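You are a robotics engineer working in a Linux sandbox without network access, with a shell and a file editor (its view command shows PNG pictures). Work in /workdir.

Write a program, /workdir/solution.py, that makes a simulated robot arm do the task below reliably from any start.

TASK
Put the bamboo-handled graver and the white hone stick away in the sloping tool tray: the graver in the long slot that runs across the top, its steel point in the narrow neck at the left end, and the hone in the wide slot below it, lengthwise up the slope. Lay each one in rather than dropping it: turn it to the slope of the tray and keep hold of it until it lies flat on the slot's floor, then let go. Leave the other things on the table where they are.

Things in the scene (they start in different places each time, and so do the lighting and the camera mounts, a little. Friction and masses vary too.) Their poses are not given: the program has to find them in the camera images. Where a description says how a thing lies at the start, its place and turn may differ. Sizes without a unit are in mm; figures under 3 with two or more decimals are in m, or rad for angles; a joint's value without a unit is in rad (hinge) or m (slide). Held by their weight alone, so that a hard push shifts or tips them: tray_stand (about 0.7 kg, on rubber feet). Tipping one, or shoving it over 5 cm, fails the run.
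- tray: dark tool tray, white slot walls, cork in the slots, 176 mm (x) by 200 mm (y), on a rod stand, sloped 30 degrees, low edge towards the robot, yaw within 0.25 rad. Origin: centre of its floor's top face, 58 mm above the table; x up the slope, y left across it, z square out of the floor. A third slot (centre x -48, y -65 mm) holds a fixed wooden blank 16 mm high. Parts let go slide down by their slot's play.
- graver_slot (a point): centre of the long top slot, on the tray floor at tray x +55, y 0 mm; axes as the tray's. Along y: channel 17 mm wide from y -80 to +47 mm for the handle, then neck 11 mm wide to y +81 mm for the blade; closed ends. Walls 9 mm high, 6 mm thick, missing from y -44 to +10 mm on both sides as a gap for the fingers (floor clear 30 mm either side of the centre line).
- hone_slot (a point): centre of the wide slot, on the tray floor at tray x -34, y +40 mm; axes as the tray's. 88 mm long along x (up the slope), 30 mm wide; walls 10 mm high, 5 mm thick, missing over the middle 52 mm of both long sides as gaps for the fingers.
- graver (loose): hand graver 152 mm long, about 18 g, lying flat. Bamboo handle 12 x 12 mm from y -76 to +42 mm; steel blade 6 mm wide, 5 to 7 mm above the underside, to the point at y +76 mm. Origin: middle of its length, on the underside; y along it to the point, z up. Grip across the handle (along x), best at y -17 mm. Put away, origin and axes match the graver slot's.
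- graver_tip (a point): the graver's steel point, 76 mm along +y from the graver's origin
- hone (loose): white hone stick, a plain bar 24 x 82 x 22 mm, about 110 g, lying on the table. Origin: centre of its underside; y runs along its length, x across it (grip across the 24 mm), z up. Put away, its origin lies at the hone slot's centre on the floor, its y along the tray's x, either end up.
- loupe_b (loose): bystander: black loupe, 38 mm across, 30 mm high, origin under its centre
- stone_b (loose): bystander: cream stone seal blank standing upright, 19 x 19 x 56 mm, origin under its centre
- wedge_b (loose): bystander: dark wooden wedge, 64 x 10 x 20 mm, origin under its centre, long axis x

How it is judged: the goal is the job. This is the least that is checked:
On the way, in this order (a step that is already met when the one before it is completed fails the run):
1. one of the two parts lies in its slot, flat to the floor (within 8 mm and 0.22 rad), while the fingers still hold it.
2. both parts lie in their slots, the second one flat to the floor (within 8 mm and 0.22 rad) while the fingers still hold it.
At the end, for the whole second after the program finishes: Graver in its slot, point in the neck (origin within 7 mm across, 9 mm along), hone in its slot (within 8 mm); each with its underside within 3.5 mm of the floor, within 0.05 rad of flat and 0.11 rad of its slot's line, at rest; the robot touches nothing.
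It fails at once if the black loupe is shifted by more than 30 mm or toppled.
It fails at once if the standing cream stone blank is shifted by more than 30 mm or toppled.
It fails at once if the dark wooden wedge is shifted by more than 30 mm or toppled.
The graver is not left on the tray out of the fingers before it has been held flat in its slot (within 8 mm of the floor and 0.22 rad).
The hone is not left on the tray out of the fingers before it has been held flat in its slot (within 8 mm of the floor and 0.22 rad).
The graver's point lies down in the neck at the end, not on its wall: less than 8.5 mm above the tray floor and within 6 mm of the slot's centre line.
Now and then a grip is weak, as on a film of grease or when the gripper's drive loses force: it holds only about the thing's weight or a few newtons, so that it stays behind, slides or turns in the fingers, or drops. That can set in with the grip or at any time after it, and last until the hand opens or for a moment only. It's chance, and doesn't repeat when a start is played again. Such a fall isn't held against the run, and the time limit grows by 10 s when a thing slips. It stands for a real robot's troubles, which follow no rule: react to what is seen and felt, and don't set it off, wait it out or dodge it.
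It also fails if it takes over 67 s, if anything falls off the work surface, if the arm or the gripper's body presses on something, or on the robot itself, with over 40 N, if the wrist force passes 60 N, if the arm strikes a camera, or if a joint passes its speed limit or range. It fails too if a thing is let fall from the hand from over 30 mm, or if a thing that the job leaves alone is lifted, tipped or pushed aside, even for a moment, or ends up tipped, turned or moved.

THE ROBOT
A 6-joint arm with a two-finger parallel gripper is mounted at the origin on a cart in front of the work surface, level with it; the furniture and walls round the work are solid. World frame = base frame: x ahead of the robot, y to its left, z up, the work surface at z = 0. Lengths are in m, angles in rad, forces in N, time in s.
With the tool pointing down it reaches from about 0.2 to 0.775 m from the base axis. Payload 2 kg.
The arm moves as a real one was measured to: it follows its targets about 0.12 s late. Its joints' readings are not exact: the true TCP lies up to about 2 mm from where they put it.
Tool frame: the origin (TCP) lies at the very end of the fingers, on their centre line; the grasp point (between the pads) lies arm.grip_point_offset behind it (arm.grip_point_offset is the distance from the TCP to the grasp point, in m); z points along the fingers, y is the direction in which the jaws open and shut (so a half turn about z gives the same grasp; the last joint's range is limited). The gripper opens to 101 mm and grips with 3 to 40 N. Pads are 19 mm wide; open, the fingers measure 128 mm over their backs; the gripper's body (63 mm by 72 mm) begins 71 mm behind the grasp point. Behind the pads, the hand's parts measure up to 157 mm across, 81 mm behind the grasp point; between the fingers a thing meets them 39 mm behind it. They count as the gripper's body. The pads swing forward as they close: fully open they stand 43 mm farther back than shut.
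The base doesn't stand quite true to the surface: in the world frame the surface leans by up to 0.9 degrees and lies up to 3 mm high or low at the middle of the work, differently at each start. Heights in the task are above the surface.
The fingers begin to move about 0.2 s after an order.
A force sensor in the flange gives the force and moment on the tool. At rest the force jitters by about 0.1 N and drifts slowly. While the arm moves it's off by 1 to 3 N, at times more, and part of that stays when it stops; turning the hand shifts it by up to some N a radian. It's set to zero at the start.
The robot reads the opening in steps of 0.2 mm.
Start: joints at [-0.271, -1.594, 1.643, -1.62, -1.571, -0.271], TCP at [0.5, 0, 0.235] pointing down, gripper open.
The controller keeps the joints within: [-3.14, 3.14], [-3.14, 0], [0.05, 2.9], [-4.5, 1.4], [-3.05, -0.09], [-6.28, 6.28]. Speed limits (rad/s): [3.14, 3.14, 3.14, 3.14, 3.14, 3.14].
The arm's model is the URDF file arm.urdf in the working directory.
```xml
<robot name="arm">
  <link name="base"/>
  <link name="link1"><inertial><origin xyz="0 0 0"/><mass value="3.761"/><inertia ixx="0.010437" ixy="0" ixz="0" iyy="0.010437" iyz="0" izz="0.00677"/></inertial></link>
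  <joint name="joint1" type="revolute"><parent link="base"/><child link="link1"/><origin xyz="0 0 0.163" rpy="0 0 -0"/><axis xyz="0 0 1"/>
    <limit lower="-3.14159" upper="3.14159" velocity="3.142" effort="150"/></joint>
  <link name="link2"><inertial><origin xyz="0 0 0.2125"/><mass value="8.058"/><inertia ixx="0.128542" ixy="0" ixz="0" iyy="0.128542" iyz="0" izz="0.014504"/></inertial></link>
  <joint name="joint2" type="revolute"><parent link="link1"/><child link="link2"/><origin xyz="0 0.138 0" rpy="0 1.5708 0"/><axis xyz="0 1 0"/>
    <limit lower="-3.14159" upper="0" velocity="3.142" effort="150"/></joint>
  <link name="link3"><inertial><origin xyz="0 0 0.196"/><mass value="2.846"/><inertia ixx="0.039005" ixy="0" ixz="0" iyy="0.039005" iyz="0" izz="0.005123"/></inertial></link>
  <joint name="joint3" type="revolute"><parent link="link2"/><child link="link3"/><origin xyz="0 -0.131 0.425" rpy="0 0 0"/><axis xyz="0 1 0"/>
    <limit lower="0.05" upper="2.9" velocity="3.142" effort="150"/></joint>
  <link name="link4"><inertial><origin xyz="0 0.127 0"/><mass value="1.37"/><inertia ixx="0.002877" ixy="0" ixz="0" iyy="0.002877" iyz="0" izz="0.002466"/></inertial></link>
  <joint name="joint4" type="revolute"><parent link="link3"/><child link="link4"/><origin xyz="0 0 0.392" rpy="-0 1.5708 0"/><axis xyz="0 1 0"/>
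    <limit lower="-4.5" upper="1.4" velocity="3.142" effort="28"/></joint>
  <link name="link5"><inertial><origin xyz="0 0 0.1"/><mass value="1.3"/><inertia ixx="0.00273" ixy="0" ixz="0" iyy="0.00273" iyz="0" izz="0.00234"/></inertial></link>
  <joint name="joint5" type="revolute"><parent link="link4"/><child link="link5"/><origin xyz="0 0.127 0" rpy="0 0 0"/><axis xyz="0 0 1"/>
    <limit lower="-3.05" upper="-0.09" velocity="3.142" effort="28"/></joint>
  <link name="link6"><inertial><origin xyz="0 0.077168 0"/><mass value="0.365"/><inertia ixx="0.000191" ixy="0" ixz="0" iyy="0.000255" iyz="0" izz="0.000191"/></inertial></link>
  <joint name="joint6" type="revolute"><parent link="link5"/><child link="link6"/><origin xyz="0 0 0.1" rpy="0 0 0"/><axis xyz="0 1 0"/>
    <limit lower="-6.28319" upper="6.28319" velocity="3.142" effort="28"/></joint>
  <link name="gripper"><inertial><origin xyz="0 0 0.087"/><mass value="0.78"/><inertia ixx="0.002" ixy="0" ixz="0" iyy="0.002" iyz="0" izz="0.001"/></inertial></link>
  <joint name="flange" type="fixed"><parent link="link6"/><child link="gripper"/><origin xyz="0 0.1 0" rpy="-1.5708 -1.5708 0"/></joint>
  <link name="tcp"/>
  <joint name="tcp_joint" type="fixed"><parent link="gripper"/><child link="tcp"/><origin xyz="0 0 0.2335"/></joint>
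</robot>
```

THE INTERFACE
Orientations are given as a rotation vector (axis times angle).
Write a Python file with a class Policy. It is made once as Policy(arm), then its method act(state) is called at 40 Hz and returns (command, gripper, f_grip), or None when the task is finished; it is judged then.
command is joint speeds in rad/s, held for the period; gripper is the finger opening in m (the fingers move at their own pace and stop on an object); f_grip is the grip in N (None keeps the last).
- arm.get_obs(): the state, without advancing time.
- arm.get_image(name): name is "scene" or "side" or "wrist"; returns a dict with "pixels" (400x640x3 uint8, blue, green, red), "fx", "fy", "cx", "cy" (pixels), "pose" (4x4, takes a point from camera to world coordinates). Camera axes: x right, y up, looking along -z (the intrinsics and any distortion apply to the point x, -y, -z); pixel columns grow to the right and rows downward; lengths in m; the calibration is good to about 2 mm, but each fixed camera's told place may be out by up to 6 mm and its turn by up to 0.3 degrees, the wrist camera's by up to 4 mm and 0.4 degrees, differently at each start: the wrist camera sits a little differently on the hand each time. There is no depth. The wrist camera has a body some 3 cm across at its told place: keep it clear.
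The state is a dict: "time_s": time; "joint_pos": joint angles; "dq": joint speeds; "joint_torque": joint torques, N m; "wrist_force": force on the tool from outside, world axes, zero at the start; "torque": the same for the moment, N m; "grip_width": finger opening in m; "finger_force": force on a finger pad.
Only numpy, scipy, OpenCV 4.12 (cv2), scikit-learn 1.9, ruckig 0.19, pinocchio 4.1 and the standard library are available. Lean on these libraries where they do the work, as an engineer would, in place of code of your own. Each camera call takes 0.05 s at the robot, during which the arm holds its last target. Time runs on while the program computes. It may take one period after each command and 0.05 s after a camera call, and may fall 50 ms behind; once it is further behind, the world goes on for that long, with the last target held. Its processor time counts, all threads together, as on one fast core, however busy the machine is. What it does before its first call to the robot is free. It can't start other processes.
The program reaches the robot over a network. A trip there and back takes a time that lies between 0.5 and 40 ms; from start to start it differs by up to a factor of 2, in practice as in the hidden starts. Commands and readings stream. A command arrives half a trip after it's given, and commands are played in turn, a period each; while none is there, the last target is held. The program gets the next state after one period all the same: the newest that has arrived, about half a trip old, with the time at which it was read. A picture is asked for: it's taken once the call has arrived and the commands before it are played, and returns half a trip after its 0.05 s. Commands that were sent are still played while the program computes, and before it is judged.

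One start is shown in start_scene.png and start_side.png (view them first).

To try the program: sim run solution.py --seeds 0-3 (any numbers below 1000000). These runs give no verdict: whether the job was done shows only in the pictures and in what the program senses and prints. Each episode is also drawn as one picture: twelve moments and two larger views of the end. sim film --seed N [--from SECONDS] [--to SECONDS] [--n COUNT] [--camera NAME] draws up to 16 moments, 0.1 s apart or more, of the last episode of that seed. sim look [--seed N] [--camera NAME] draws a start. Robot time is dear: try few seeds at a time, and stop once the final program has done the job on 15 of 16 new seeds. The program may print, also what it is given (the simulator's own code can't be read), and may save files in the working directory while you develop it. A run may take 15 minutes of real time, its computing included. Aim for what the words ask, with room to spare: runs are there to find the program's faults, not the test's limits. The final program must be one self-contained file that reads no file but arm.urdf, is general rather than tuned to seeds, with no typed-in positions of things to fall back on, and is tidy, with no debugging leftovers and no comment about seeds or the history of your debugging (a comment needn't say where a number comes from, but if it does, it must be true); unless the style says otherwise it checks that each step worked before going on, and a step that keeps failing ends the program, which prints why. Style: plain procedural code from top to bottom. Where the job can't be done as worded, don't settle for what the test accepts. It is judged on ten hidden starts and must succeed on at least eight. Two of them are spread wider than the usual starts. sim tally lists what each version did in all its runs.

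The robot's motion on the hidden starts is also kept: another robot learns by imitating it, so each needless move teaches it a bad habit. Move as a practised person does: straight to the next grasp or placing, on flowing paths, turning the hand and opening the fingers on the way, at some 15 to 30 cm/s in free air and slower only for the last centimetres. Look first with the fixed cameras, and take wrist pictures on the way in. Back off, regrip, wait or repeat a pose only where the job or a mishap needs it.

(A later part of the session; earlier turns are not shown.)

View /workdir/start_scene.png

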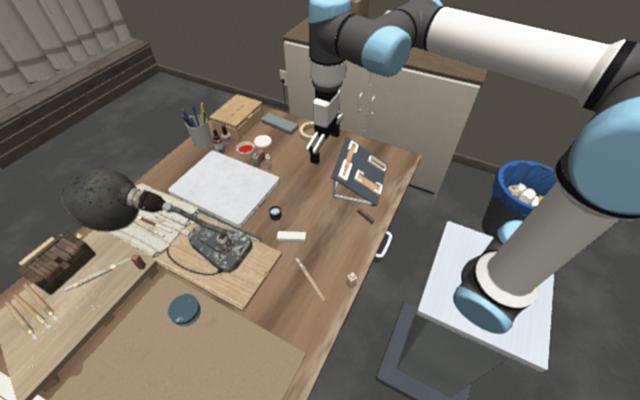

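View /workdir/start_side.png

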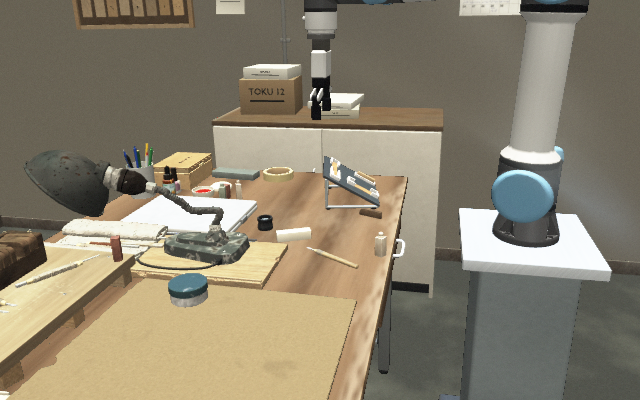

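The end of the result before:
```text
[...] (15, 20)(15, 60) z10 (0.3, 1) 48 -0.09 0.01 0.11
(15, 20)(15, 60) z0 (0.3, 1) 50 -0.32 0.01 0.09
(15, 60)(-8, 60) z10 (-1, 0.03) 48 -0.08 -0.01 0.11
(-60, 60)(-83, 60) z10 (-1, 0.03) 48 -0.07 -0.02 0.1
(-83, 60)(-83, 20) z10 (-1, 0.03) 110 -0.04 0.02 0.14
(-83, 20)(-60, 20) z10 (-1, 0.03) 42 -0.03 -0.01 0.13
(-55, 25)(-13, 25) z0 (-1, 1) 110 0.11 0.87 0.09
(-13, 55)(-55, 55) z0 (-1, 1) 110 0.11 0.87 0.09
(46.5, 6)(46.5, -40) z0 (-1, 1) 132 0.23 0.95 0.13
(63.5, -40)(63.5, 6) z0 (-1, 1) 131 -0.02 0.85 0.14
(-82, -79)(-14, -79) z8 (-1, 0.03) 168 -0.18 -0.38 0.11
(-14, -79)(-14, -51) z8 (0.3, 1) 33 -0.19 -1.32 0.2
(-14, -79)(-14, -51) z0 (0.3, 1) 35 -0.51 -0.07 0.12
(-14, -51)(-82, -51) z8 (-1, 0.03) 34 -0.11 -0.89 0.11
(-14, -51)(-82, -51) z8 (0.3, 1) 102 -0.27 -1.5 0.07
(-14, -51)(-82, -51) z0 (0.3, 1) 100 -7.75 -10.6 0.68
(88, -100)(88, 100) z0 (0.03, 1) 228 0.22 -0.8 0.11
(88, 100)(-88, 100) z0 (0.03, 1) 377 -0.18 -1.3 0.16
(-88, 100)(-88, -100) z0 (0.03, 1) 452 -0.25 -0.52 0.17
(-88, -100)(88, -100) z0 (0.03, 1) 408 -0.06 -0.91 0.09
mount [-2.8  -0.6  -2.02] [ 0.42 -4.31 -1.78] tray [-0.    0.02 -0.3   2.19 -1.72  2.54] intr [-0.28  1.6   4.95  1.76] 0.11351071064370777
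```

```bash
cd /workdir; python - <<'E'
s=open('solution.py').read()
a=s.index('        flat_edges([(-55, 25)');b=s.index('    pattern=pattern(\n        [((55 + 8')
s=s[:a]+'''        wall_edges([(-82, -79), (-14, -79), (-14, -51), (-82, -51)], 7),
        flat_edges([(-55, 25), (-13, 25)], 0.8), flat_edges([(-13, 55), (-55, 55)], 0.8),
        flat_edges([(46.5, 6), (46.5, -40)], 0.8), flat_edges([(63.5, -40), (63.5, 6)], 0.8),
        flat_edges([(88, -100), (-88, -100), (-88, 100), (88, 100), (88, -100)], -0.8, 7, (0.03, 1))]),
'''+s[b:]
s=s.replace('''def flat_edges(corners, height, step=4):
    """Edges of a level outline, corners anticlockwise."""
    return np.vstack([edge((*a, height), (*b, height), (b[1] - a[1], a[0] - b[0], 0), step=step)''','''def flat_edges(corners, height, step=4, facing=(-1, 1)):
    """Edges of a level outline, with the brighter side on the left."""
    return np.vstack([edge((*a, height), (*b, height), (b[1] - a[1], a[0] - b[0], 0), facing, step)''')
s=s.replace("slope[..., 1] if thing.signed","slope[..., thing.channel] if thing.signed").replace("    signed=True,\n    edges","    signed=True, channel=1,\n    edges")
s=s.replace('''    points = grid(np.arange(0.26''','''    points = grid(np.arange(0.26''')
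open('solution.py','w').write(s)
E
cat > dev/cal2.py <<'E'
import sys,pickle,glob;sys.path.insert(0,'.')
from solution import *
np.set_printoptions(precision=1,suppress=True,linewidth=170,floatmode='fixed')
def vec(T): return np.r_[T[:3,3],pin.log3(T[:3,:3])]*1000
TH=dict(hone=HONE,graver=GRAVER,tray=TRAY,hand=OPEN_HAND)
for f in sorted(glob.glob('dev/log/*'))[1:]:
    L=pickle.load(open(f,'rb'));print(f);ref=None;tabs=[]
    for p in L['pics']:
        hid=p['hidden'];prepare(p);p['hidden']=hid
        for n,g,X,s in p['fits'][::-1]:
            if n=='tray':
                s,X=fit(p,TRAY,X,[.005]*3+[.02]*3,(5,3,2,2));ref=X if ref is None else ref;tab=X@inverse(TRAY_ON_TABLE);tabs.append(tab)
                print(f"  {p['t']:.1f} {s:.2f}",X[:3,3]*1000,'normal',tab[:2,2]*1000,'yaw',round(1000*np.arctan2(tab[1,0],tab[0,0]),1));break
    for p in L['pics']:
        for n,g,X,s in p['fits']:
            if n in('hone','graver') and p['part'] is None:
                print('  ',n,X[:3,3]*1000,'table by tray',np.array([t[2,3]-(X[:2,3]-t[:2,3])@t[:2,2] for t in tabs])*1000)
E
python dev/cal2.py
```

```text
dev/log/14818359.pkl
  0.0 0.91 [ 502.2 -213.7   53.4] normal [  3.1 -11.7] yaw -125.6
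  7.1 0.94 [ 503.1 -213.7   53.8] normal [  3.0 -14.0] yaw -124.1
  8.8 0.97 [ 503.1 -213.6   53.9] normal [  4.7 -12.6] yaw -125.7
  14.0 0.88 [ 503.7 -213.9   54.1] normal [  2.6 -10.6] yaw -127.1
  15.4 0.82 [ 503.9 -213.7   53.9] normal [ 5.5 -7.9] yaw -128.7
   hone [396.8 238.8  -1.5] table by tray [1.0 2.5 2.1 1.1 0.1]
   graver [474.0 -15.1   1.0] table by tray [-2.2 -1.3 -1.4 -1.7 -2.3]
dev/log/14907565.pkl
  0.0 0.89 [ 563.0 -269.8   57.4] normal [ 4.4 -9.5] yaw -249.8
   hone [487.1  85.7  -2.8] table by tray [3.1]
dev/log/14911326.pkl
  0.0 0.92 [506.4 -87.8  60.7] normal [11.9  3.2] yaw -217.2
   hone [446.8  72.8  -1.4] table by tray [2.9]
dev/log/14911684.pkl
  0.0 0.92 [ 474.5 -212.4   52.6] normal [-11.2  -2.0] yaw 7.6
  5.3 1.00 [ 475.5 -212.3   53.7] normal [-7.4 -6.0] yaw 9.5
  6.4 0.97 [ 475.7 -212.2   53.8] normal [-8.7 -5.5] yaw 7.9
   hone [473.2  56.6  -5.7] table by tray [-4.9 -2.7 -2.7]
   graver [415.6 265.8  -6.0] table by tray [-5.1 -1.8 -2.1]
dev/log/14913838.pkl
  0.0 0.92 [ 483.0 -164.8   55.1] normal [-1.0 -6.6] yaw -212.0
  5.1 1.00 [ 483.3 -165.5   55.1] normal [-1.3 -8.2] yaw -214.5
  6.8 0.98 [ 483.4 -165.1   55.1] normal [ 0.1 -7.9] yaw -213.0
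  13.9 0.99 [ 484.2 -165.0   55.4] normal [ -3.5 -10.9] yaw -210.5
   hone [445.9  65.3  -3.4] table by tray [-1.4 -1.0 -1.1 -0.2]
   graver [346.5 253.4  -1.6] table by tray [-0.3  0.4  0.4  1.5]
dev/log/14917823.pkl
  0.0 0.89 [ 574.2 -212.5   57.8] normal [17.9 -2.3] yaw 171.3
  5.0 0.99 [ 574.8 -212.7   56.5] normal [18.7  1.3] yaw 173.5
  6.5 0.85 [ 574.9 -212.6   56.8] normal [16.8  2.8] yaw 173.5
  13.4 0.99 [ 575.0 -213.0   57.5] normal [11.2  2.6] yaw 172.6
  14.9 0.84 [ 575.5 -212.5   56.8] normal [15.7 14.3] yaw 166.3
   hone [508.3  32.8  -1.8] table by tray [ 1.5 -0.6 -0.8 -0.4 -3.6]
   graver [439.7 174.3   2.6] table by tray [ 3.1  0.5 -0.0 -0.0 -4.6]
```

```bash
cd /workdir; cat > dev/cal3.py <<'E'
import sys,pickle,glob;sys.path.insert(0,'.')
from solution import *
TZ={'14818359':(1.8,-1.4),'14907565':(3.4,0),'14911326':(3.3,0),'14911684':(-2.4,-1.8),'14913838':(-.8,.6),'14917823':(-.5,.2)}
R={'hone':[],'graver':[]}
for k,z in TZ.items():
    L=pickle.load(open(f'dev/log/{k}.pkl','rb'))
    for p in L['pics']:
        hid=p['hidden'];prepare(p);p['hidden']=hid*0
        for n,g,X,s in p['fits']:
            if n in R and (p['part'] is None or len(p['fits'])==1):
                th=HONE if n=='hone' else GRAVER
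                if p['part'] is None:
                    X=X.copy();zt=z[n=='graver']*MM;dz=zt-X[2,3];X[2,3]=zt
                else:
                    X=p['hand']@p['held']@pose((0,0,dz))
                X=fit(p,th,X,[.003,.005,1e-5,1e-5,1e-5,.02 if p['part'] is None else 1e-5])[1]
                h=.022 if n=='hone' else .006
                g=np.stack(np.meshgrid(np.arange(-85,85,.1),np.arange(-14 if n=='hone' else -8,14 if n=='hone' else 8,.1),[h*1000]),-1)[:,:,0][...,[1,0,2]]/1000
                if n=='hone':g=g[:,380:1320]
                o=sample(p['pixels'],project(p,apply(X,g)));o[(40 if n=='hone' else 30)::50,::4]=(0,0,255);o[::4,(20 if n=='hone' else 0)::50]=(0,0,255)
                cv2.putText(o,f"{k} {p['part']} cam y {(inverse(X)@p['pose'])[1,3]*1000:.0f} x{(inverse(X)@p['pose'])[0,3]*1000:.0f}",(200,14),0,.5,(255,0,0));R[n].append(o)
H=R['hone'];cv2.imwrite('dev/a.png',np.vstack([np.hstack(H[i:i+2]) for i in range(0,len(H)-1,2)]));cv2.imwrite('dev/z.png',np.vstack(R['graver']))
E
python dev/cal3.py
```

View /workdir/dev/z.png

View /workdir/dev/a.png

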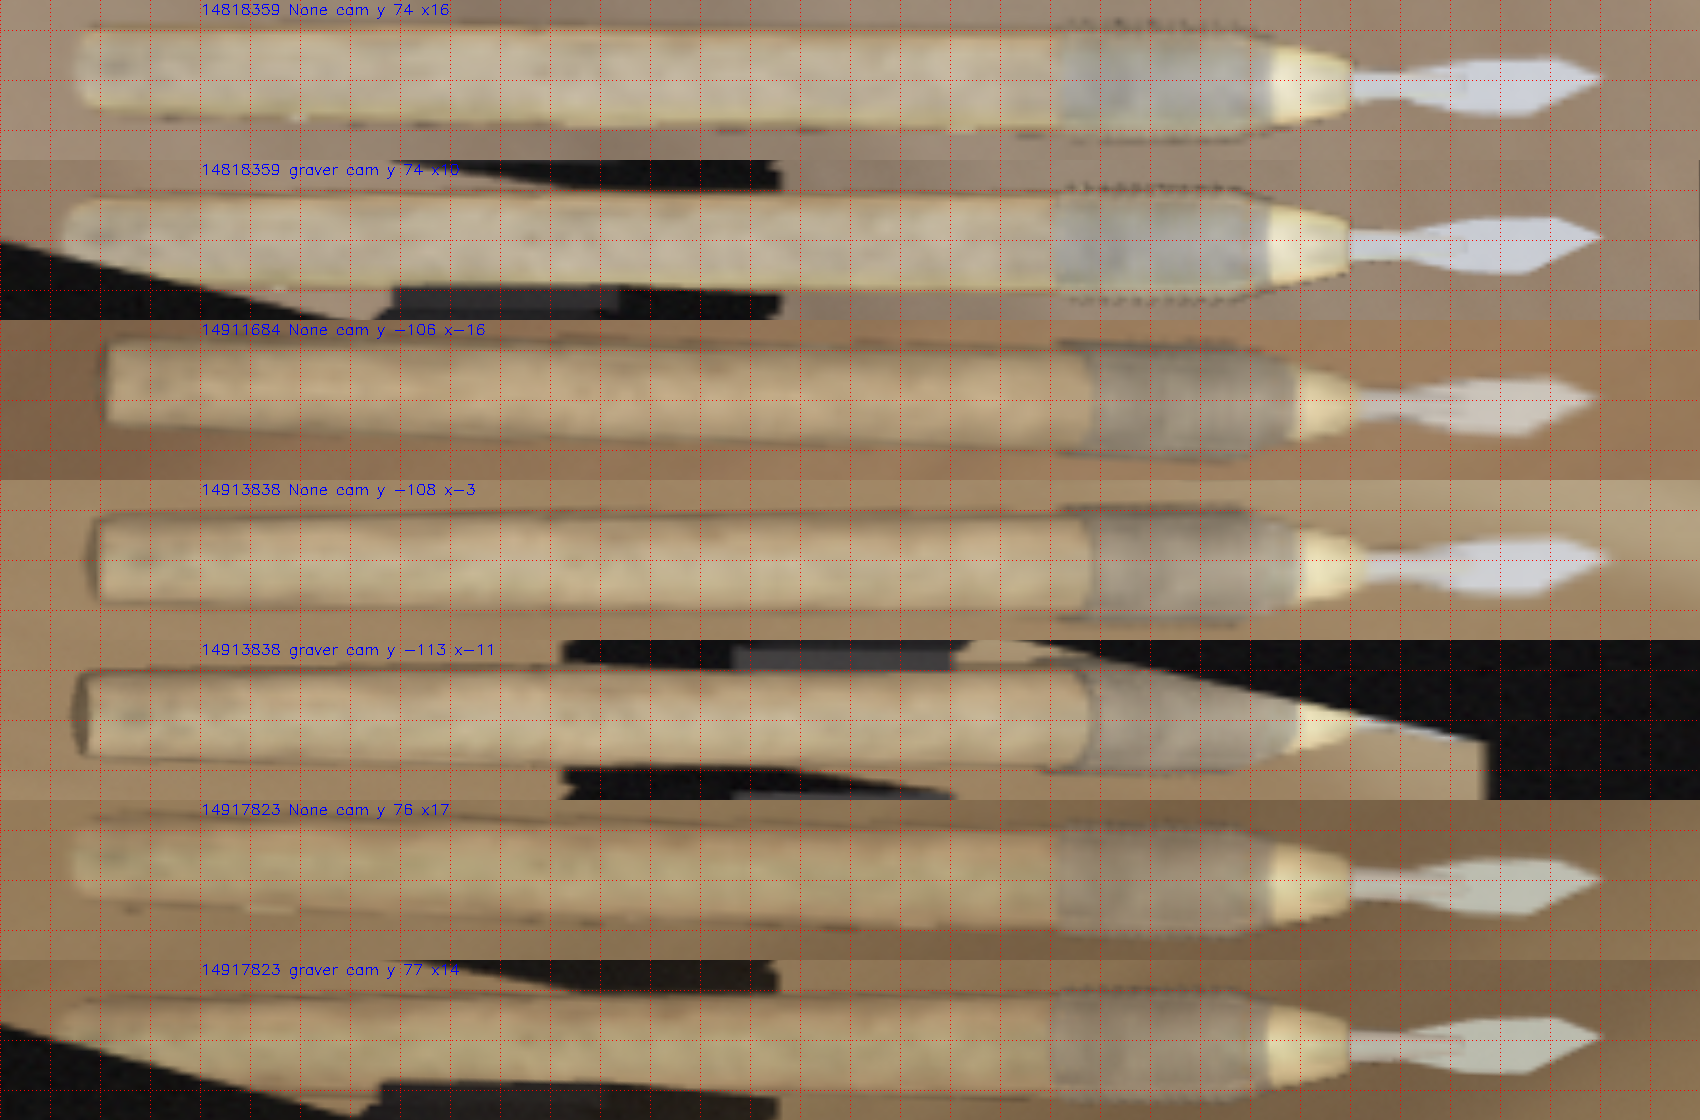

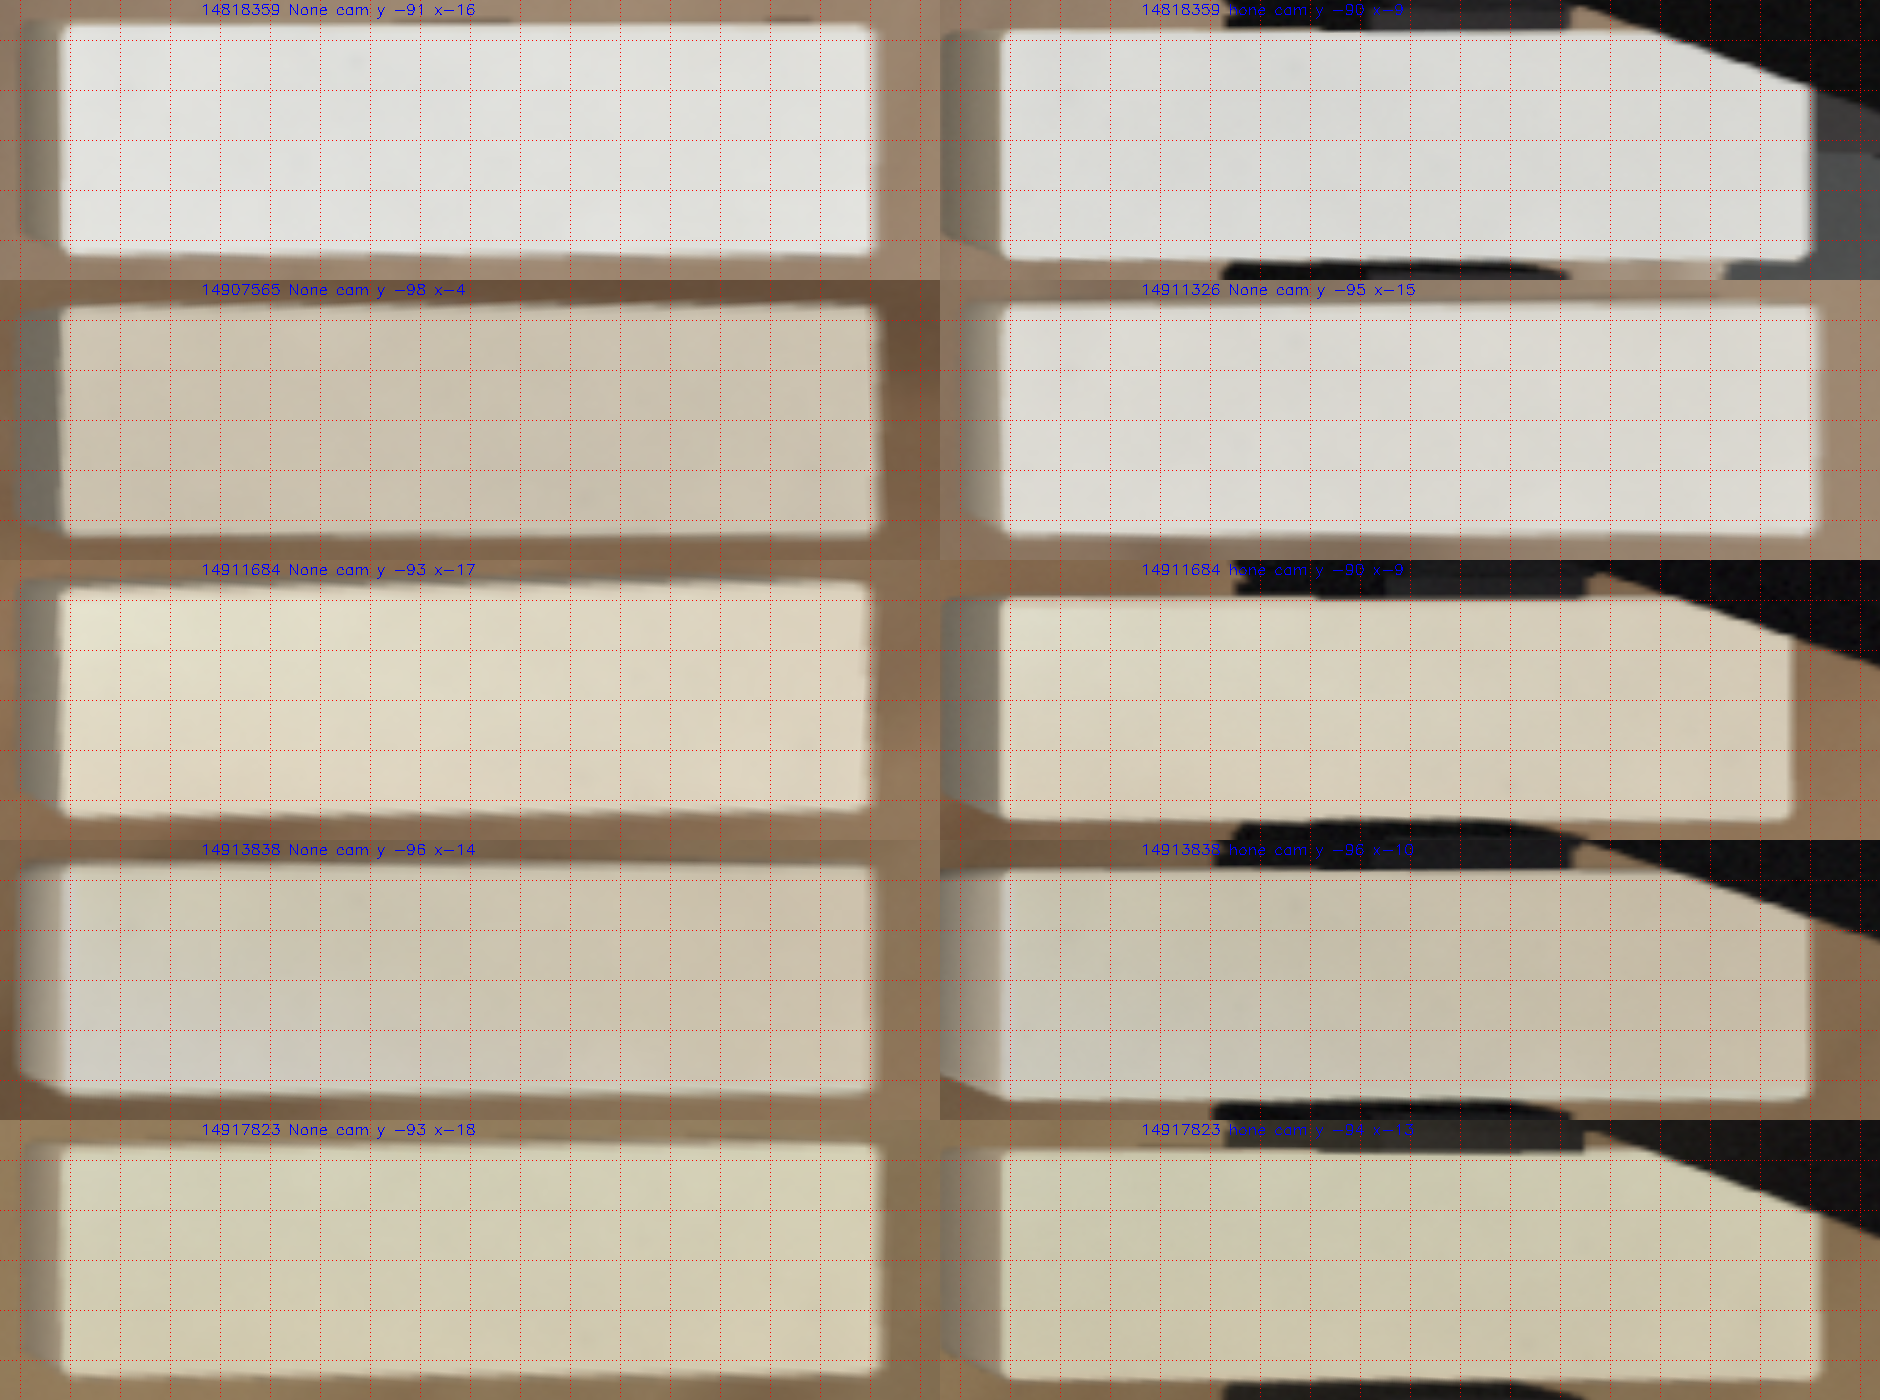

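```bash
cd /workdir; python - <<'E'
s=open('solution.py').read()
head=s[:s.index('HONE = SimpleNamespace(')]
arm=s[s.index('# ---------------------------------------------------------------- arm'):s.index('# ---------------------------------------------------------------- looking')]
parts='''# For a part: `grip_y` is where along it the pads close, `gap` the stretch that the slot's
# walls leave free for them, and `tip_height` how far above its underside the fingertips end.
HONE = SimpleNamespace(
    name="hone", signed=False, channel=0, contrast=0.5, symmetric=True,
    width=24 * MM, height=22 * MM, box=grid((-12, 12), (-41, 41), (0, 22)) * MM,
    slot=pose(np.array([-34, 40, 0]) * MM, (0, 0, -np.pi / 2)), play=np.array([3, 3]) * MM,
    grip_y=0, gap=(-26 * MM, 26 * MM), tip_height=6 * MM, opening=44 * MM, force=18,
    edges=np.vstack([
        flat_edges([(11.6, -40.6), (11.6, 40.6), (-11.6, 40.6), (-11.6, -40.6), (11.6, -40.6)], 22, 3),
        flat_edges([(-9, -41), (9, -41)], 0.5, 4, (0.15, 1)),
        flat_edges([(9, 41), (-9, 41)], 0.5, 4, (0.15, 1))]),
    pattern=pattern(
        [((7 * s, y, 22), (18 * s, y, 22)) for s in SIDES for y in (-34, -17, 0, 17, 34)]
        + [((x, 36 * s, 22), (x, 47 * s, 22)) for s in SIDES for x in (-6, 0, 6)]))

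GRAVER = SimpleNamespace(
    name="graver", signed=False, channel=0, contrast=0.22, symmetric=False,
    width=12 * MM, height=12 * MM, box=grid((-6, 6), (-76, 76), (0, 12)) * MM,
    slot=pose(np.array([55, 0.5, 0]) * MM), play=np.array([2.5, 4.5]) * MM,
    grip_y=-17 * MM, gap=(-44 * MM, 10 * MM), tip_height=3.5 * MM, opening=28 * MM, force=14,
    edges=np.vstack([
        flat_edges([(2.8, -72), (3.7, -55), (4.3, -30), (5, 19)], 6, 6),
        flat_edges([(-4.7, 19), (-5.1, -30), (-5.5, -72)], 6, 6),
        flat_edges([(2, 51), (2, 56), (3.4, 62), (3.4, 68), (-0.2, 75.5),
                    (-2.1, 71), (-2.1, 62), (-1, 56), (-1, 51)], 6, 2),
        flat_edges([(-4, -75.3), (1.5, -75.3)], 9.5, 1),
        flat_edges([(-3, 21.6), (3, 21.6)], 11, 1.5),
        flat_edges([(-2.5, 42.3), (3.5, 42.3)], 10.3, 1.2),
        flat_edges([(-1.5, 50.2), (2.5, 50.2)], 8.3, 1)]),
    pattern=pattern(
        [((0, y, 7), (10 * s, y, 6)) for s in SIDES for y in (-68, -50, -30, -10, 10, 30, 45, 62, 68)]
        + [((0, -71, 6), (0, -82, 6)), ((0, -66, 6), (0, -88, 6))]
        + [((0, 69, 6), (0, 81, 6)), ((0, 63, 6), (0, 87, 6))]
        + [((0, 66, 6), (0, -66, 8)), ((0, 61, 6), (0, -55, 8)), ((0, 64, 6), (0, 5, 10))]))


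def lengthwise(edges):
    return np.abs(edges[:, 4]) > 0.7


def outline(part):
    """A pattern that answers to any change of colour across the part's edges."""
    along = lengthwise(part.edges)
    edges = np.vstack([part.edges[along][::3], part.edges[~along]])
    across = 1.3 * MM * edges[:, 6:9]
    return SimpleNamespace(channel=None, contrast=0.25,
                           pattern=np.stack([edges[:, :3] - across, edges[:, :3] + across], 1))


'''
vis=s[s.index('# ---------------------------------------------------------------- vision'):s.index('def search(')]
vis=vis.replace('''    light = np.log(picture["smooth"][..., thing.channel] + 10)
    light[picture["hidden"] > 0] = np.nan
''','''    light = np.log(picture["smooth"][..., slice(None) if thing.channel is None else thing.channel] + 10)
    light[picture["hidden"] > 0] = np.nan
''').replace('''        steps = np.clip((seen[:, ::2] - seen[:, 1::2]) / thing.contrast, -1, 1)
''','''        steps = seen[:, ::2] - seen[:, 1::2]
        if thing.channel is None:
            steps = np.sqrt(np.einsum("ijk,ijk->ij", steps, steps))
        steps = np.clip(steps / thing.contrast, -1, 1)
''').replace("borderValue=outside)","borderValue=(outside,) * 3)").replace("normal[:, None], (np.nan,) * 3)","normal[:, None], np.nan)")
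vis=vis.replace("Returns the points found, their pixels and normals, and the number sought.","Returns the rows of the edges found, their pixels and normals, and the rows sought.")
vis=vis.replace("return edges[rows, :3], at[rows] + distance[:, None] * normal[rows], normal[rows], visible.sum()","return rows, at[rows] + distance[:, None] * normal[rows], normal[rows], np.flatnonzero(visible)")
a=vis.index('def fit(');b=vis.index('def confirm')
vis=vis[:a]+'''def fit(picture, thing, guess, spread, reaches=(7, 5, 3, 2, 2)):
    """Fit the thing's edges to the picture. `spread` is the doubt in the guess along and
    about its axes. Returns the share of edges that agree (the worse of those that run
    along and across) and the pose. The apparent width of a part varies with the light,
    so it is a seventh unknown and says nothing about distance."""
    stiffness = 1 / np.square([*spread, 1.0])
    camera = inverse(picture["pose"]) @ guess
    along = lengthwise(thing.edges)
    widening = along & (not thing.signed)
    change = np.zeros(7)

    def misfit(x):
        points = apply(camera @ pose(x[:3], x[3:6]), thing.edges[rows, :3])
        return ((pixel(picture, points) - pixels) * normals).sum(1) + x[6] * widening[rows]

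    for reach in reaches:
        rows, pixels, normals, sought = measure_edges(
            picture, thing, guess @ pose(change[:3], change[3:6]), reach)
        error = misfit(change)
        jacobian = np.stack([(misfit(change + 1e-5 * axis) - error) / 1e-5 for axis in np.eye(7)], 1)
        weight = np.ones(len(error))
        for _ in range(5):
            weighted = jacobian.T * weight
            step = -np.linalg.solve(weighted @ jacobian + np.diag(stiffness),
                                    weighted @ error + stiffness * change)
            weight = 1 / (1 + (3 * (error + jacobian @ step) / reach)**2)**2
        change += step
    agreeing = rows[np.abs(misfit(change)) < 1.3]
    share = min(group[agreeing].sum() / max(group[sought].sum(), group.sum() / 6, 1)
                for group in (along, ~along))
    return share, guess @ pose(change[:3], change[3:6])


def best_of(results):
    return max(results, key=lambda result: result[0])


def confirm(pictures, thing, candidates):
    """The candidate that the two best cameras agree on most, as (score, pose).
    Each camera may shift it a little, as none is calibrated exactly."""
    results = [(0, None)]
    for candidate in candidates:
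        views = [match_near(picture, thing, candidate, 0.01, 0.002, span(0.05, 0.05))
                 for picture in pictures]
        results.append((np.mean(sorted(view[0] for view in views)[-2:]), best_of(views)[1]))
    return best_of(results)


'''+vis[vis.index('def work_area'):vis.index('def find_part')]+'''def table_under(tray):
    """The table's plane, as the tray on its stand shows it."""
    return tray @ inverse(TRAY_ON_TABLE)


def find_part(pictures, part, plane, places):
    """Look for a part lying on a plane, with its origin near one of `places`."""
    turns = np.arange(0, np.pi if part.symmetric else 2 * np.pi, 0.1)
    frames = [pose(-plane[:3, 3]) @ plane @ pose(turn=(0, 0, turn)) for turn in turns]
    tops = places + plane[:3, 2] * part.pattern[0, 0, 2]
    candidates = []
    for picture in pictures:
        light = np.log(picture["smooth"][..., part.channel] + 10)
        distance = np.linalg.norm(picture["pose"][:3, 3] - places.mean(0))
        size = int(1.5 * part.width * picture["fx"] / distance) + 4
        ridges = cv2.morphologyEx(light, cv2.MORPH_TOPHAT, np.ones((size, size), np.uint8))
        ridges[picture["hidden"] > 0] = 0
        bright = sample(ridges, project(picture, tops)[None])[0] > 0.6 * part.contrast
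        if bright.any():
            candidates.append(match(picture, part, frames, places[bright])[1])
    return confirm(pictures, part, candidates)


def find_on_table(pictures, part, tray):
    table, places = table_under(tray), work_area(0.005)
    places[:, 2] = plane_height(table, places)
    return find_part(pictures, part, table, places[~over_tray(tray, places, 0)[0]])


def find_on_tray(pictures, before, part, tray):
    """Look for a part on the tray's floor or walls. These hide it well,
    so the search is made in what has changed since the pictures `before`."""
    changes = []
    for new, old in zip(pictures, before):
        change = np.abs(new["smooth"] - old["smooth"]).max(2, keepdims=True)
        changes.append(dict(new, smooth=np.repeat(np.maximum(change, 20), 3, 2)))
    xs, ys = (span(half, 0.004) for half in TRAY_HALF_SIZE)
    return best_of([find_part(changes, part, tray, apply(tray, grid(xs, ys, (height,))))
                    for height in (0, 0.008)])


'''
vis=vis.replace('''def over_tray(''','''def plane_height(plane, points):
    return plane[2, 3] - (points[..., :2] - plane[:2, 3]) @ plane[:2, 2] / plane[2, 2]


def over_tray(''').replace("heights = tray[2, 3] - (points[..., :2] - tray[:2, 3]) @ tray[:2, 2] / tray[2, 2]","heights = plane_height(tray, points)")
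vis=vis.replace("    if score < 0.35:\n        raise GiveUp(\"the tray","    if score < 0.5:\n        raise GiveUp(\"the tray")
job='''# ---------------------------------------------------------------- looking

def calibrate_wrist(bot, picture):
    """The open fingers show how the wrist camera really sits on the hand."""
    hand = hand_now(bot)
    share, seen = fit(picture, OPEN_HAND, hand, [0.003] * 3 + [0.004] * 3, (18, 12, 8, 4, 3, 2))
    if share < 0.5:
        raise GiveUp("the fingers are not where the wrist camera should see them")
    bot.told_mount = inverse(hand) @ picture["pose"]
    bot.mount = inverse(seen) @ picture["pose"]


def wrist_picture(bot):
    picture = prepare(bot.arm.get_image("wrist"))
    if bot.mount is None:
        calibrate_wrist(bot, picture)
    picture["hand"] = picture["pose"] @ inverse(bot.told_mount)
    picture["pose"] = picture["hand"] @ bot.mount
    hide_hand(picture, bot.state["grip_width"])
    return picture


def all_pictures(bot):
    return [prepare(bot.arm.get_image(name)) for name in ("scene", "side")] + [wrist_picture(bot)]


def see_tray(bot, picture):
    """Refine the tray's pose; returns whether it showed well enough."""
    for part in bot.stowed:
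        hide(picture, apply(bot.tray @ part.slot, part.box * 1.1))
    share, tray = fit(picture, TRAY, bot.tray, [0.003] * 3 + [0.003, 0.003, 0.01])
    if share < 0.75:
        guess = match_near(picture, TRAY, bot.tray, 0.018, 0.003, span(0.09, 0.03))[1]
        share, tray = best_of([(share, tray), fit(picture, TRAY, guess, [0.005] * 3 + [0.01, 0.01, 0.04])])
    if share > 0.55:
        bot.tray = tray
    return share > 0.55


def see_lying(picture, part, guess):
    """Refine the pose of a part at rest, as (share, pose). It is taken to lie
    flat on the plane of the guess unless a tilted pose fits clearly better."""
    turns = span(0.12, 0.04)
    if not part.symmetric:
        turns = np.r_[turns, turns + np.pi]
    flat = [0.004, 0.004, 0.001, 0.002, 0.002, 0.05]
    share, place = fit(picture, part, match_near(picture, part, guess, 0.018, 0.002, turns)[1], flat)
    if share < 0.7:
        frames = [guess @ pose(turn=(0, 0, turn)) @ pose(turn=(pitch, 0, 0))
                  for turn in turns for pitch in span(0.14, 0.14)]
        shifts = grid(span(0.012, 0.0015), span(0.018, 0.0015), (0, 0.007)) @ guess[:3, :3].T
        guess = match(picture, outline(part), frames, shifts)[1]
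        loose_share, loose = fit(picture, part, guess, [0.004, 0.004, 0.005, 0.1, 0.002, 0.05])
        if loose_share > share + 0.1:
            return loose_share, loose
    return share, place


def see_held(bot, picture):
    """Update the part's pose in the hand; returns whether it was made out.
    Between the pads it can only slide and pitch."""
    part, expected = bot.part, picture["hand"] @ bot.held
    share, seen = fit(picture, part, expected, [1e-4, 0.003, 0.0006, 0.002, 1e-4, 1e-4], (5, 3, 2, 2))
    if share < 0.7:
        pivot = pose((0, part.grip_y, part.height / 2))
        frames = [expected @ pivot @ pose(turn=(pitch, 0, 0)) @ inverse(pivot) for pitch in span(0.9, 0.06)]
        shifts = grid((0,), span(0.03, 0.0015), np.arange(-0.014, 0.005, 0.002)) @ expected[:3, :3].T
        guess = match(picture, outline(part), frames, shifts)[1]
        loose_share, loose = fit(picture, part, guess, [1e-4, 0.004, 0.004, 0.06, 1e-4, 1e-4], (5, 3, 2, 2))
        if loose_share > share + 0.15:
            share, seen = loose_share, loose
    bot.held = inverse(picture["hand"]) @ seen
    hide(picture, apply(seen, part.box))
    return share > 0.4


def check_grip(bot, picture):
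    """Make sure that the part is still held in a way in which it can be laid in."""
    part = bot.part
    if not see_held(bot, picture):
        raise Mishap("it cannot be made out between the fingers")
    tips = apply(inverse(bot.held), grid((-0.0095, 0.0095), (0,), (-tip_setback(part.width),)))
    within_gap = part.gap[0] + 0.003 < tips[:, 1].min() and tips[:, 1].max() < part.gap[1] - 0.003
    deep_enough = 0.0005 < tips[:, 2].min() and tips[:, 2].mean() < part.height - 0.0035
    if not (within_gap and deep_enough and -bot.held[2, 2] > np.cos(0.3)):
        raise Mishap("it has shifted in the fingers")


def in_slot(bot, part, place):
    """Whether a part in this pose lies between the walls of its slot and on the floor."""
    ends = apply(inverse(bot.tray @ part.slot) @ place, grid((0,), part.box[[0, -1], 1], (0,)))
    across, along, height = np.abs(ends[:, 0]).max(), abs(ends[:, 1].mean()), ends[:, 2].max()
    return across < part.play[0] + 0.002 and along < part.play[1] + 0.002 and height < 0.0045


# ---------------------------------------------------------------- the job

def grips(part):
    """The part's pose in the hand, for the two ways round of gripping it."""
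    tcp = (0, part.grip_y, part.tip_height - tip_setback(part.width))
    return [inverse(pose(tcp, (0, 0, turn)) @ DOWN) for turn in (np.pi / 2, -np.pi / 2)]


def laying_pose(bot, part, held, after=()):
    """The hand pose that puts the part in its slot with the least turning."""
    turns = (0, np.pi) if part.symmetric else (0,)
    hands = [bot.tray @ part.slot @ pose(turn=(0, 0, turn)) @ inverse(held) for turn in turns]
    return min(hands, key=lambda hand: turn_to(bot, *after, hand))


def choose_grip(bot, part, place):
    """The grip that needs the least turning on the way to the part and on to its slot."""
    def turning(held):
        hand = place @ inverse(held)
        return turn_to(bot, hand, laying_pose(bot, part, held, [hand]))

    return min(grips(part), key=turning)


def pick(bot, part, place):
    """Take up the part that lies at about `place`."""
    bot.opening = part.opening
    hand = place @ inverse(choose_grip(bot, part, place))
    yield from wait(bot, travel(bot, raised(hand, PICK_HEIGHT)) - 0.3)
    stroke(bot, hand, 1.15)
    yield from wait(bot, 0.3)

    share, place = see_lying(wrist_picture(bot), part, place)
    if share < 0.4:
        raise Lost("it is not where it was seen")
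    bot.last_place = place
    held = min(grips(part), key=lambda grip: turn_to(bot, place @ inverse(grip)))
    hand = place @ inverse(held)
    stroke(bot, hand, 0.45)
    if (yield from wait_for_touch(bot, 0.8, 7)):
        if (inverse(hand_now(bot)) @ hand)[2, 3] > part.height / 2:
            raise Mishap("the fingers met something on the way down")
        stroke(bot, raised(hand_now(bot), 0.004), 0.2)

    yield from close_fingers(bot, part)
    shortfall = (inverse(hand_pose(planned(bot))) @ hand)[2, 3]
    bot.part, bot.held = part, pose((0, 0, shortfall)) @ held


def close_fingers(bot, part):
    """Grip the part. The fingertips swing forward, so the hand gives way if they touch down."""
    bot.opening, bot.force = 0, part.force
    zero, gave_way = wrist_force(bot, 4), False
    for _ in range(round(1.0 / PERIOD)):
        yield from tick(bot)
        slack = bot.state["grip_width"] - part.width
        if slack < -0.005:
            raise Mishap("the fingers closed on nothing")
        if slack < 0 and bot.state["finger_force"] > 0.6 * part.force:
            return
        if slack > 0.001 and not gave_way and push_back(bot, zero) > 5:
            stroke(bot, raised(hand_pose(planned(bot)), 0.003), 0.1)
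            gave_way = True
    raise Mishap("the grip did not take hold")


def carry(bot, part):
    """Lift the part and bring it over its slot."""
    yield from withdraw(bot, PICK_HEIGHT)
    check_grip(bot, wrist_picture(bot))
    hand = laying_pose(bot, part, bot.held)
    yield from wait(bot, travel(bot, raised(hand, LAY_HEIGHT)) - 0.25)
    stroke(bot, raised(hand, TOUCH_HEIGHT), 1.05)
    yield from wait(bot, 0.25)


def lay(bot, part):
    """Lower the part until it is felt and seen to lie on the floor of its slot."""
    for _ in range(TRIES):
        picture = wrist_picture(bot)
        check_grip(bot, picture)
        if not see_tray(bot, picture):
            raise GiveUp("the tray is not where it was seen")
        hand = laying_pose(bot, part, bot.held)
        stroke(bot, raised(hand, TOUCH_HEIGHT), 0.45)
        touched = yield from wait_for_touch(bot, 0.7, 6)
        if not touched:
            touched = yield from creep(bot, 0.009)
        if touched and see_held(bot, picture := wrist_picture(bot)):
            if in_slot(bot, part, picture["hand"] @ bot.held):
                return
        stroke(bot, raised(hand, 0.02), 0.4)
        yield from wait(bot, 0.5)
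        stroke(bot, raised(hand, TOUCH_HEIGHT), 0.8)
    raise Mishap("it does not go into its slot")


def release(bot, part):
    """Let go, and see on the way out that the part has stayed in its slot."""
    place = hand_now(bot) @ bot.held
    bot.part, bot.opening, bot.last_place = None, part.opening, place
    yield from wait(bot, 0.3)
    yield from withdraw(bot, LAY_HEIGHT)
    picture = wrist_picture(bot)
    share, place = best_of([
        fit(picture, part, place @ pose(down_slope * slide), [0.002, 0.003, 0.0005, 0.002, 0.002, 0.02])
        for down_slope in [-place[:3, :3].T @ bot.tray[:3, 0]] for slide in (0, 0.003)])
    if share < 0.3 or not in_slot(bot, part, place):
        raise Mishap("it did not stay in its slot")


def set_down(bot, part):
    """Put a badly held part back on the table. The grip is eased
    so that the table can push the part straight between the pads."""
    held = min(grips(part), key=lambda grip: np.abs(grip - bot.held).sum())
    pitch = np.clip(pin.log3(held[:3, :3] @ bot.held[:3, :3].T)[1], -0.5, 0.5)
    hand = bot.first_place @ inverse(held)
    hand = pose((0, 0, 0.001 + 0.01 * abs(pitch))) @ hand @ pose(turn=(0, pitch, 0))
    if np.linalg.norm(hand[:2, 3] - planned(bot)[:2]) > 0.02:
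        stroke(bot, raised(hand_pose(planned(bot)), 0.05), 0.6)
        yield from wait(bot, 0.4)
        yield from wait(bot, travel(bot, pose((0, 0, PICK_HEIGHT)) @ hand) - 0.2)
    stroke(bot, hand, 1.4)
    yield from wait(bot, 0.7)
    bot.force = 6
    yield from wait_for_touch(bot, 0.9, 15)
    bot.last_place = bot.first_place


def find_again(bot, part, lost):
    """After a mishap: free the hand and find out where the part has got to."""
    halt(bot)
    if bot.part:
        try:
            yield from tick(bot)
            yield from set_down(bot, part)
        except Mishap:
            halt(bot)
    bot.part, bot.opening = None, part.opening
    yield from wait(bot, 0.35)
    hand = hand_pose(planned(bot))
    inside, height = over_tray(bot.tray, hand[:3, 3], 0.03)
    lift = (height if inside else 0) + PICK_HEIGHT - hand[2, 3]
    if lift > 0.01:
        stroke(bot, raised(hand, lift), 0.7)
        yield from wait(bot, 0.7)

    if not lost:
        share, place = see_lying(wrist_picture(bot), part, bot.last_place)
        if share > 0.65:
            return place
        score, place = find_on_table(all_pictures(bot), part, bot.tray)
        if score > 0.8:
            return place

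    bot.opening = bot.first_opening
    yield from wait(bot, travel(bot, bot.first_hand) + 0.35)
    pictures = all_pictures(bot)
    score, place = find_on_table(pictures, part, bot.tray)
    if score < 0.8:
        score, place = best_of([(score, place), find_on_tray(pictures, bot.first_pictures, part, bot.tray)])
    if score < 0.5:
        raise GiveUp(f"the {part.name} is nowhere to be seen")
    return place


def stow(bot, part, place):
    """Put one part away, starting over after a mishap."""
    bot.first_place = bot.last_place = place
    for tries_left in reversed(range(TRIES)):
        try:
            yield from pick(bot, part, place)
            yield from carry(bot, part)
            yield from lay(bot, part)
            yield from release(bot, part)
            bot.stowed.append(part)
            return
        except Mishap as mishap:
            if not tries_left:
                raise GiveUp(f"the {part.name} would not be put away; at the last try {mishap}") from mishap
            print(f"Mishap with the {part.name}: {mishap}.")
            place = yield from find_again(bot, part, isinstance(mishap, Lost))


def put_away(bot):
    bot.joints = np.array(bot.state["joint_pos"])
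    bot.opening = bot.first_opening = bot.state["grip_width"]
    bot.first_hand = hand_now(bot)
    bot.origin = hand_coords(bot.first_hand, 0)

    pictures = bot.first_pictures = all_pictures(bot)
    bot.tray = find_tray(pictures)
    share, tray = fit(pictures[-1], TRAY, bot.tray, [0.008] * 3 + [0.01, 0.01, 0.05], (10, 7, 5, 3, 2, 2))
    if share > 0.6:
        bot.tray = tray
    places = []
    for part in PARTS:
        score, place = find_on_table(pictures, part, bot.tray)
        if score < 0.55:
            raise GiveUp(f"the {part.name} is not to be seen")
        places.append(place)

    for part, place in zip(PARTS, places):
        yield from stow(bot, part, onto_plane(table_under(bot.tray), place))
    yield from wait(bot, 0.3)


class Policy:
    def __init__(self, arm):
        model = pin.buildModelFromUrdf("arm.urdf")
        self.bot = SimpleNamespace(
            arm=arm, model=model, data=model.createData(), tcp=model.getFrameId("tcp"),
            clock=0.0, strokes=[], forces=[], force=None, mount=None, part=None, held=None, stowed=[])
        self.job = put_away(self.bot)

    def act(self, state):
        self.bot.state = state
        try:
            return next(self.job, None)
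        except GiveUp as reason:
            print(f"Giving up: {reason}.")
            return None
'''
vis=vis.replace('''def over_tray(''','''def onto_plane(plane, place):
    """The pose laid flat on a plane."""
    local = inverse(plane) @ place
    return plane @ pose((*local[:2, 3], 0), (0, 0, np.arctan2(local[1, 0], local[0, 0])))


def over_tray(''')
parts=parts.replace('\n\ndef lengthwise','\nPARTS = (HONE, GRAVER)\n\n\ndef lengthwise')
a=arm.index('def wait_for_touch');b=arm.index('def arc_height')
arm=arm[:a]+'''def push_back(bot, zero):
    """The force against the fingertips, counted from the reading `zero`."""
    return (zero - wrist_force(bot)) @ hand_now(bot)[:3, 2]


def wait_for_touch(bot, duration, limit):
    """Let the motion run; stop it and return True if the hand is pushed back."""
    zero = wrist_force(bot, 6)
    for _ in range(round(duration / PERIOD)):
        yield from tick(bot)
        if push_back(bot, zero) > limit:
            stay(bot)
            yield from tick(bot)
            return True
    return False


def creep(bot, depth):
    """Go on slowly along the fingers until they feel something; returns whether they did."""
    zero = wrist_force(bot, 4)
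    step = hand_pose(planned(bot))[:3, 2] * CREEP_SPEED * PERIOD
    for _ in range(round(depth / CREEP_SPEED / PERIOD)):
        bot.origin[:3] += step
        yield from tick(bot)
        if push_back(bot, zero) > 2.5:
            stay(bot)
            yield from tick(bot)
            return True
    return False


'''+arm[b:]
head=head.replace("TRIES = 4","TOUCH_HEIGHT = 0.003    # where the slow feeling for the slot's floor begins\nCREEP_SPEED = 0.007\nTRIES = 4").replace('''class GiveUp''','''class Lost(Mishap):
    """The part is not where it was thought to be."""


class GiveUp''')
open('solution.py','w').write(head+parts+vis+arm+job)
E
cat > dev/replay.py <<'E'
import sys,pickle,glob,time;sys.path.insert(0,'.')
from solution import *
np.set_printoptions(precision=1,suppress=True,linewidth=170,floatmode='fixed')
def vec(T): return np.r_[T[:3,3],pin.log3(T[:3,:3])]*1000
for f in sorted(glob.glob('dev/log/*'))[1:]:
    L=pickle.load(open(f,'rb'));print(f)
    for p in L['pics'][3:]:
        prepare(p);hide_hand(p,p['width'])
        for n,g,X,s in p['fits'][:1]:
            th=dict(hone=HONE,graver=GRAVER)[n];t=time.time()
            if p['part'] is None:
                G=onto_plane(table_under(L['tray']),X);s,Y=see_lying(p,th,G);print(f'  lying {n} {s:.2f}',vec(inverse(G)@Y),Y[2,3].round(4),round(time.time()-t,3))
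            else:
                b=SimpleNamespace(part=th,held=p['held'])
                s1=fit(p,th,p['hand']@b.held,[1e-4, 0.003, 0.0006, 0.002, 1e-4, 1e-4], (5, 3, 2, 2))[0]
                l=fit(p,th,p['hand']@b.held,[1e-4, 0.004, 0.004, 0.06, 1e-4, 1e-4], (5, 3, 2, 2))
                h=p['hidden'].copy();see_held(b,p);r=vec(inverse(p['held'])@b.held)[1:4];p['hidden']=h
                b2=SimpleNamespace(part=th,held=p['held']@pose((0,.012,.004),(.2,0,0)));t=time.time();ok=see_held(b2,p)
                print(f'  held {n} {s1:.2f}',r,f'loose {l[0]:.2f}',vec(inverse(p['hand']@p['held'])@l[1])[1:4],'from off',ok,vec(inverse(p['held'])@b2.held)[1:4],round(time.time()-t,2))
E
python dev/replay.py
```

```text
dev/log/14818359.pkl
  lying hone 1.00 [ 0.2 -0.8  0.4  0.1  0.0  0.1] 0.001 0.006
  held hone 0.67 [-0.1  0.0  0.2] loose 1.00 [-0.2  1.7 14.4] from off True [-0.9  1.6 94.6] 0.03
  held hone 0.67 [-0.3  0.1  0.1] loose 1.00 [-0.4  1.9 13.0] from off True [  1.6  -1.7 141.7] 0.03
  held hone 0.67 [-0.3  0.1  0.1] loose 0.95 [-0.3  1.8 13.1] from off True [  0.3   5.5 620.1] 0.03
  lying graver 1.00 [-0.2 -0.2  0.4 -0.1 -0.0  0.9] -0.0024 0.007
  held graver 0.87 [ 0.6 -0.1  0.0] loose 0.92 [ 0.5 -1.3  7.6] from off True [ 0.2 -2.0  1.7] 0.03
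  held graver 0.65 [ 0.5 -0.1  0.0] loose 0.70 [ 1.2  0.9 31.4] from off True [ 0.9  0.0 23.6] 0.03
  held graver 0.87 [0.4 0.1 0.1] loose 0.89 [ 0.5  1.4 -7.7] from off True [  0.5   1.2 -10.3] 0.03
dev/log/14907565.pkl
  lying hone 1.00 [-0.2 -1.3  0.5  0.3 -0.0  0.0] 0.0028 0.006
dev/log/14911326.pkl
  lying hone 0.80 [-0.5 -0.8  0.6  0.2 -0.0  0.3] 0.002 0.006
dev/log/14911684.pkl
  lying hone 1.00 [-0.1 -0.5  0.6  0.2  0.0  3.1] -0.0045 0.006
  held hone 0.89 [-1.5 -0.3 -0.1] loose 1.00 [-0.5 -1.8 14.0] from off True [-0.0 -2.4 21.1] 0.03
  held hone 0.78 [-1.6 -0.3 -0.1] loose 1.00 [-0.5 -1.8 15.0] from off True [-0.8 -2.5 99.9] 0.03
  held hone 1.00 [-1.4 -0.4 -0.2] loose 1.00 [-0.9 -1.3  2.6] from off True [ -3.5   6.4 646.7] 0.03
  lying graver 0.95 [-0.0 -0.9  0.7  0.3  0.0  0.2] -0.0052 0.007
dev/log/14913838.pkl
  lying hone 1.00 [ 0.0 -0.1  0.5  0.2 -0.0 -1.8] -0.0028 0.005
  held hone 0.89 [0.4 0.3 0.3] loose 1.00 [ 0.4  1.0 13.3] from off True [  9.3  -6.2 597.9] 0.03
  held hone 0.67 [0.3 0.2 0.2] loose 1.00 [-0.2  1.8  4.3] from off True [ 0.4  1.1 12.6] 0.03
  held hone 0.67 [0.2 0.2 0.0] loose 1.00 [-0.5  2.4  3.4] from off True [-1.7  2.6 81.0] 0.03
  lying graver 1.00 [ 0.4  0.4 -0.9 73.1 -0.0  7.6] -0.0039 0.069
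  held graver 0.69 [-1.6  0.1  0.1] loose 0.94 [ -2.3   1.9 -11.4] from off True [ 10.8   3.8 200.0] 0.03
  held graver 0.62 [-1.5  0.1  0.1] loose 0.53 [-1.8  1.3 -0.2] from off True [ 10.7   3.8 200.0] 0.03
dev/log/14917823.pkl
  lying hone 0.80 [0.1 0.6 0.2 0.1 0.0 3.1] -0.0038 0.005
  held hone 0.47 [ 0.7 -0.1 29.5] loose 1.00 [ 0.5  0.1 24.9] from off True [ 0.6 -0.0 26.3] 0.03
  held hone 0.59 [ 0.7 -0.1 30.8] loose 1.00 [ 0.4  0.3 25.9] from off True [ 0.9 -0.5 35.0] 0.03
  held hone 0.47 [ -4.4   4.2 148.4] loose 0.82 [-0.9  1.7  1.7] from off True [ -4.5   4.2 147.3] 0.03
  lying graver 0.74 [-0.7 -0.6 -0.3  0.2 -0.0 -1.9] -0.0051 0.007
  held graver 0.84 [0.7 0.2 0.1] loose 0.84 [ 1.4  0.8 26.6] from off True [  2.4  -6.3 140.1] 0.03
  held graver 0.70 [0.8 0.2 0.1] loose 0.86 [ 2.1  0.6 67.9] from off True [ 2.4 -0.1 91.6] 0.03
  held graver 0.47 [ 0.1  0.0 -0.0] loose 0.86 [ 1.7  3.9 52.3] from off True [ 12.3   4.2 200.0] 0.03
```

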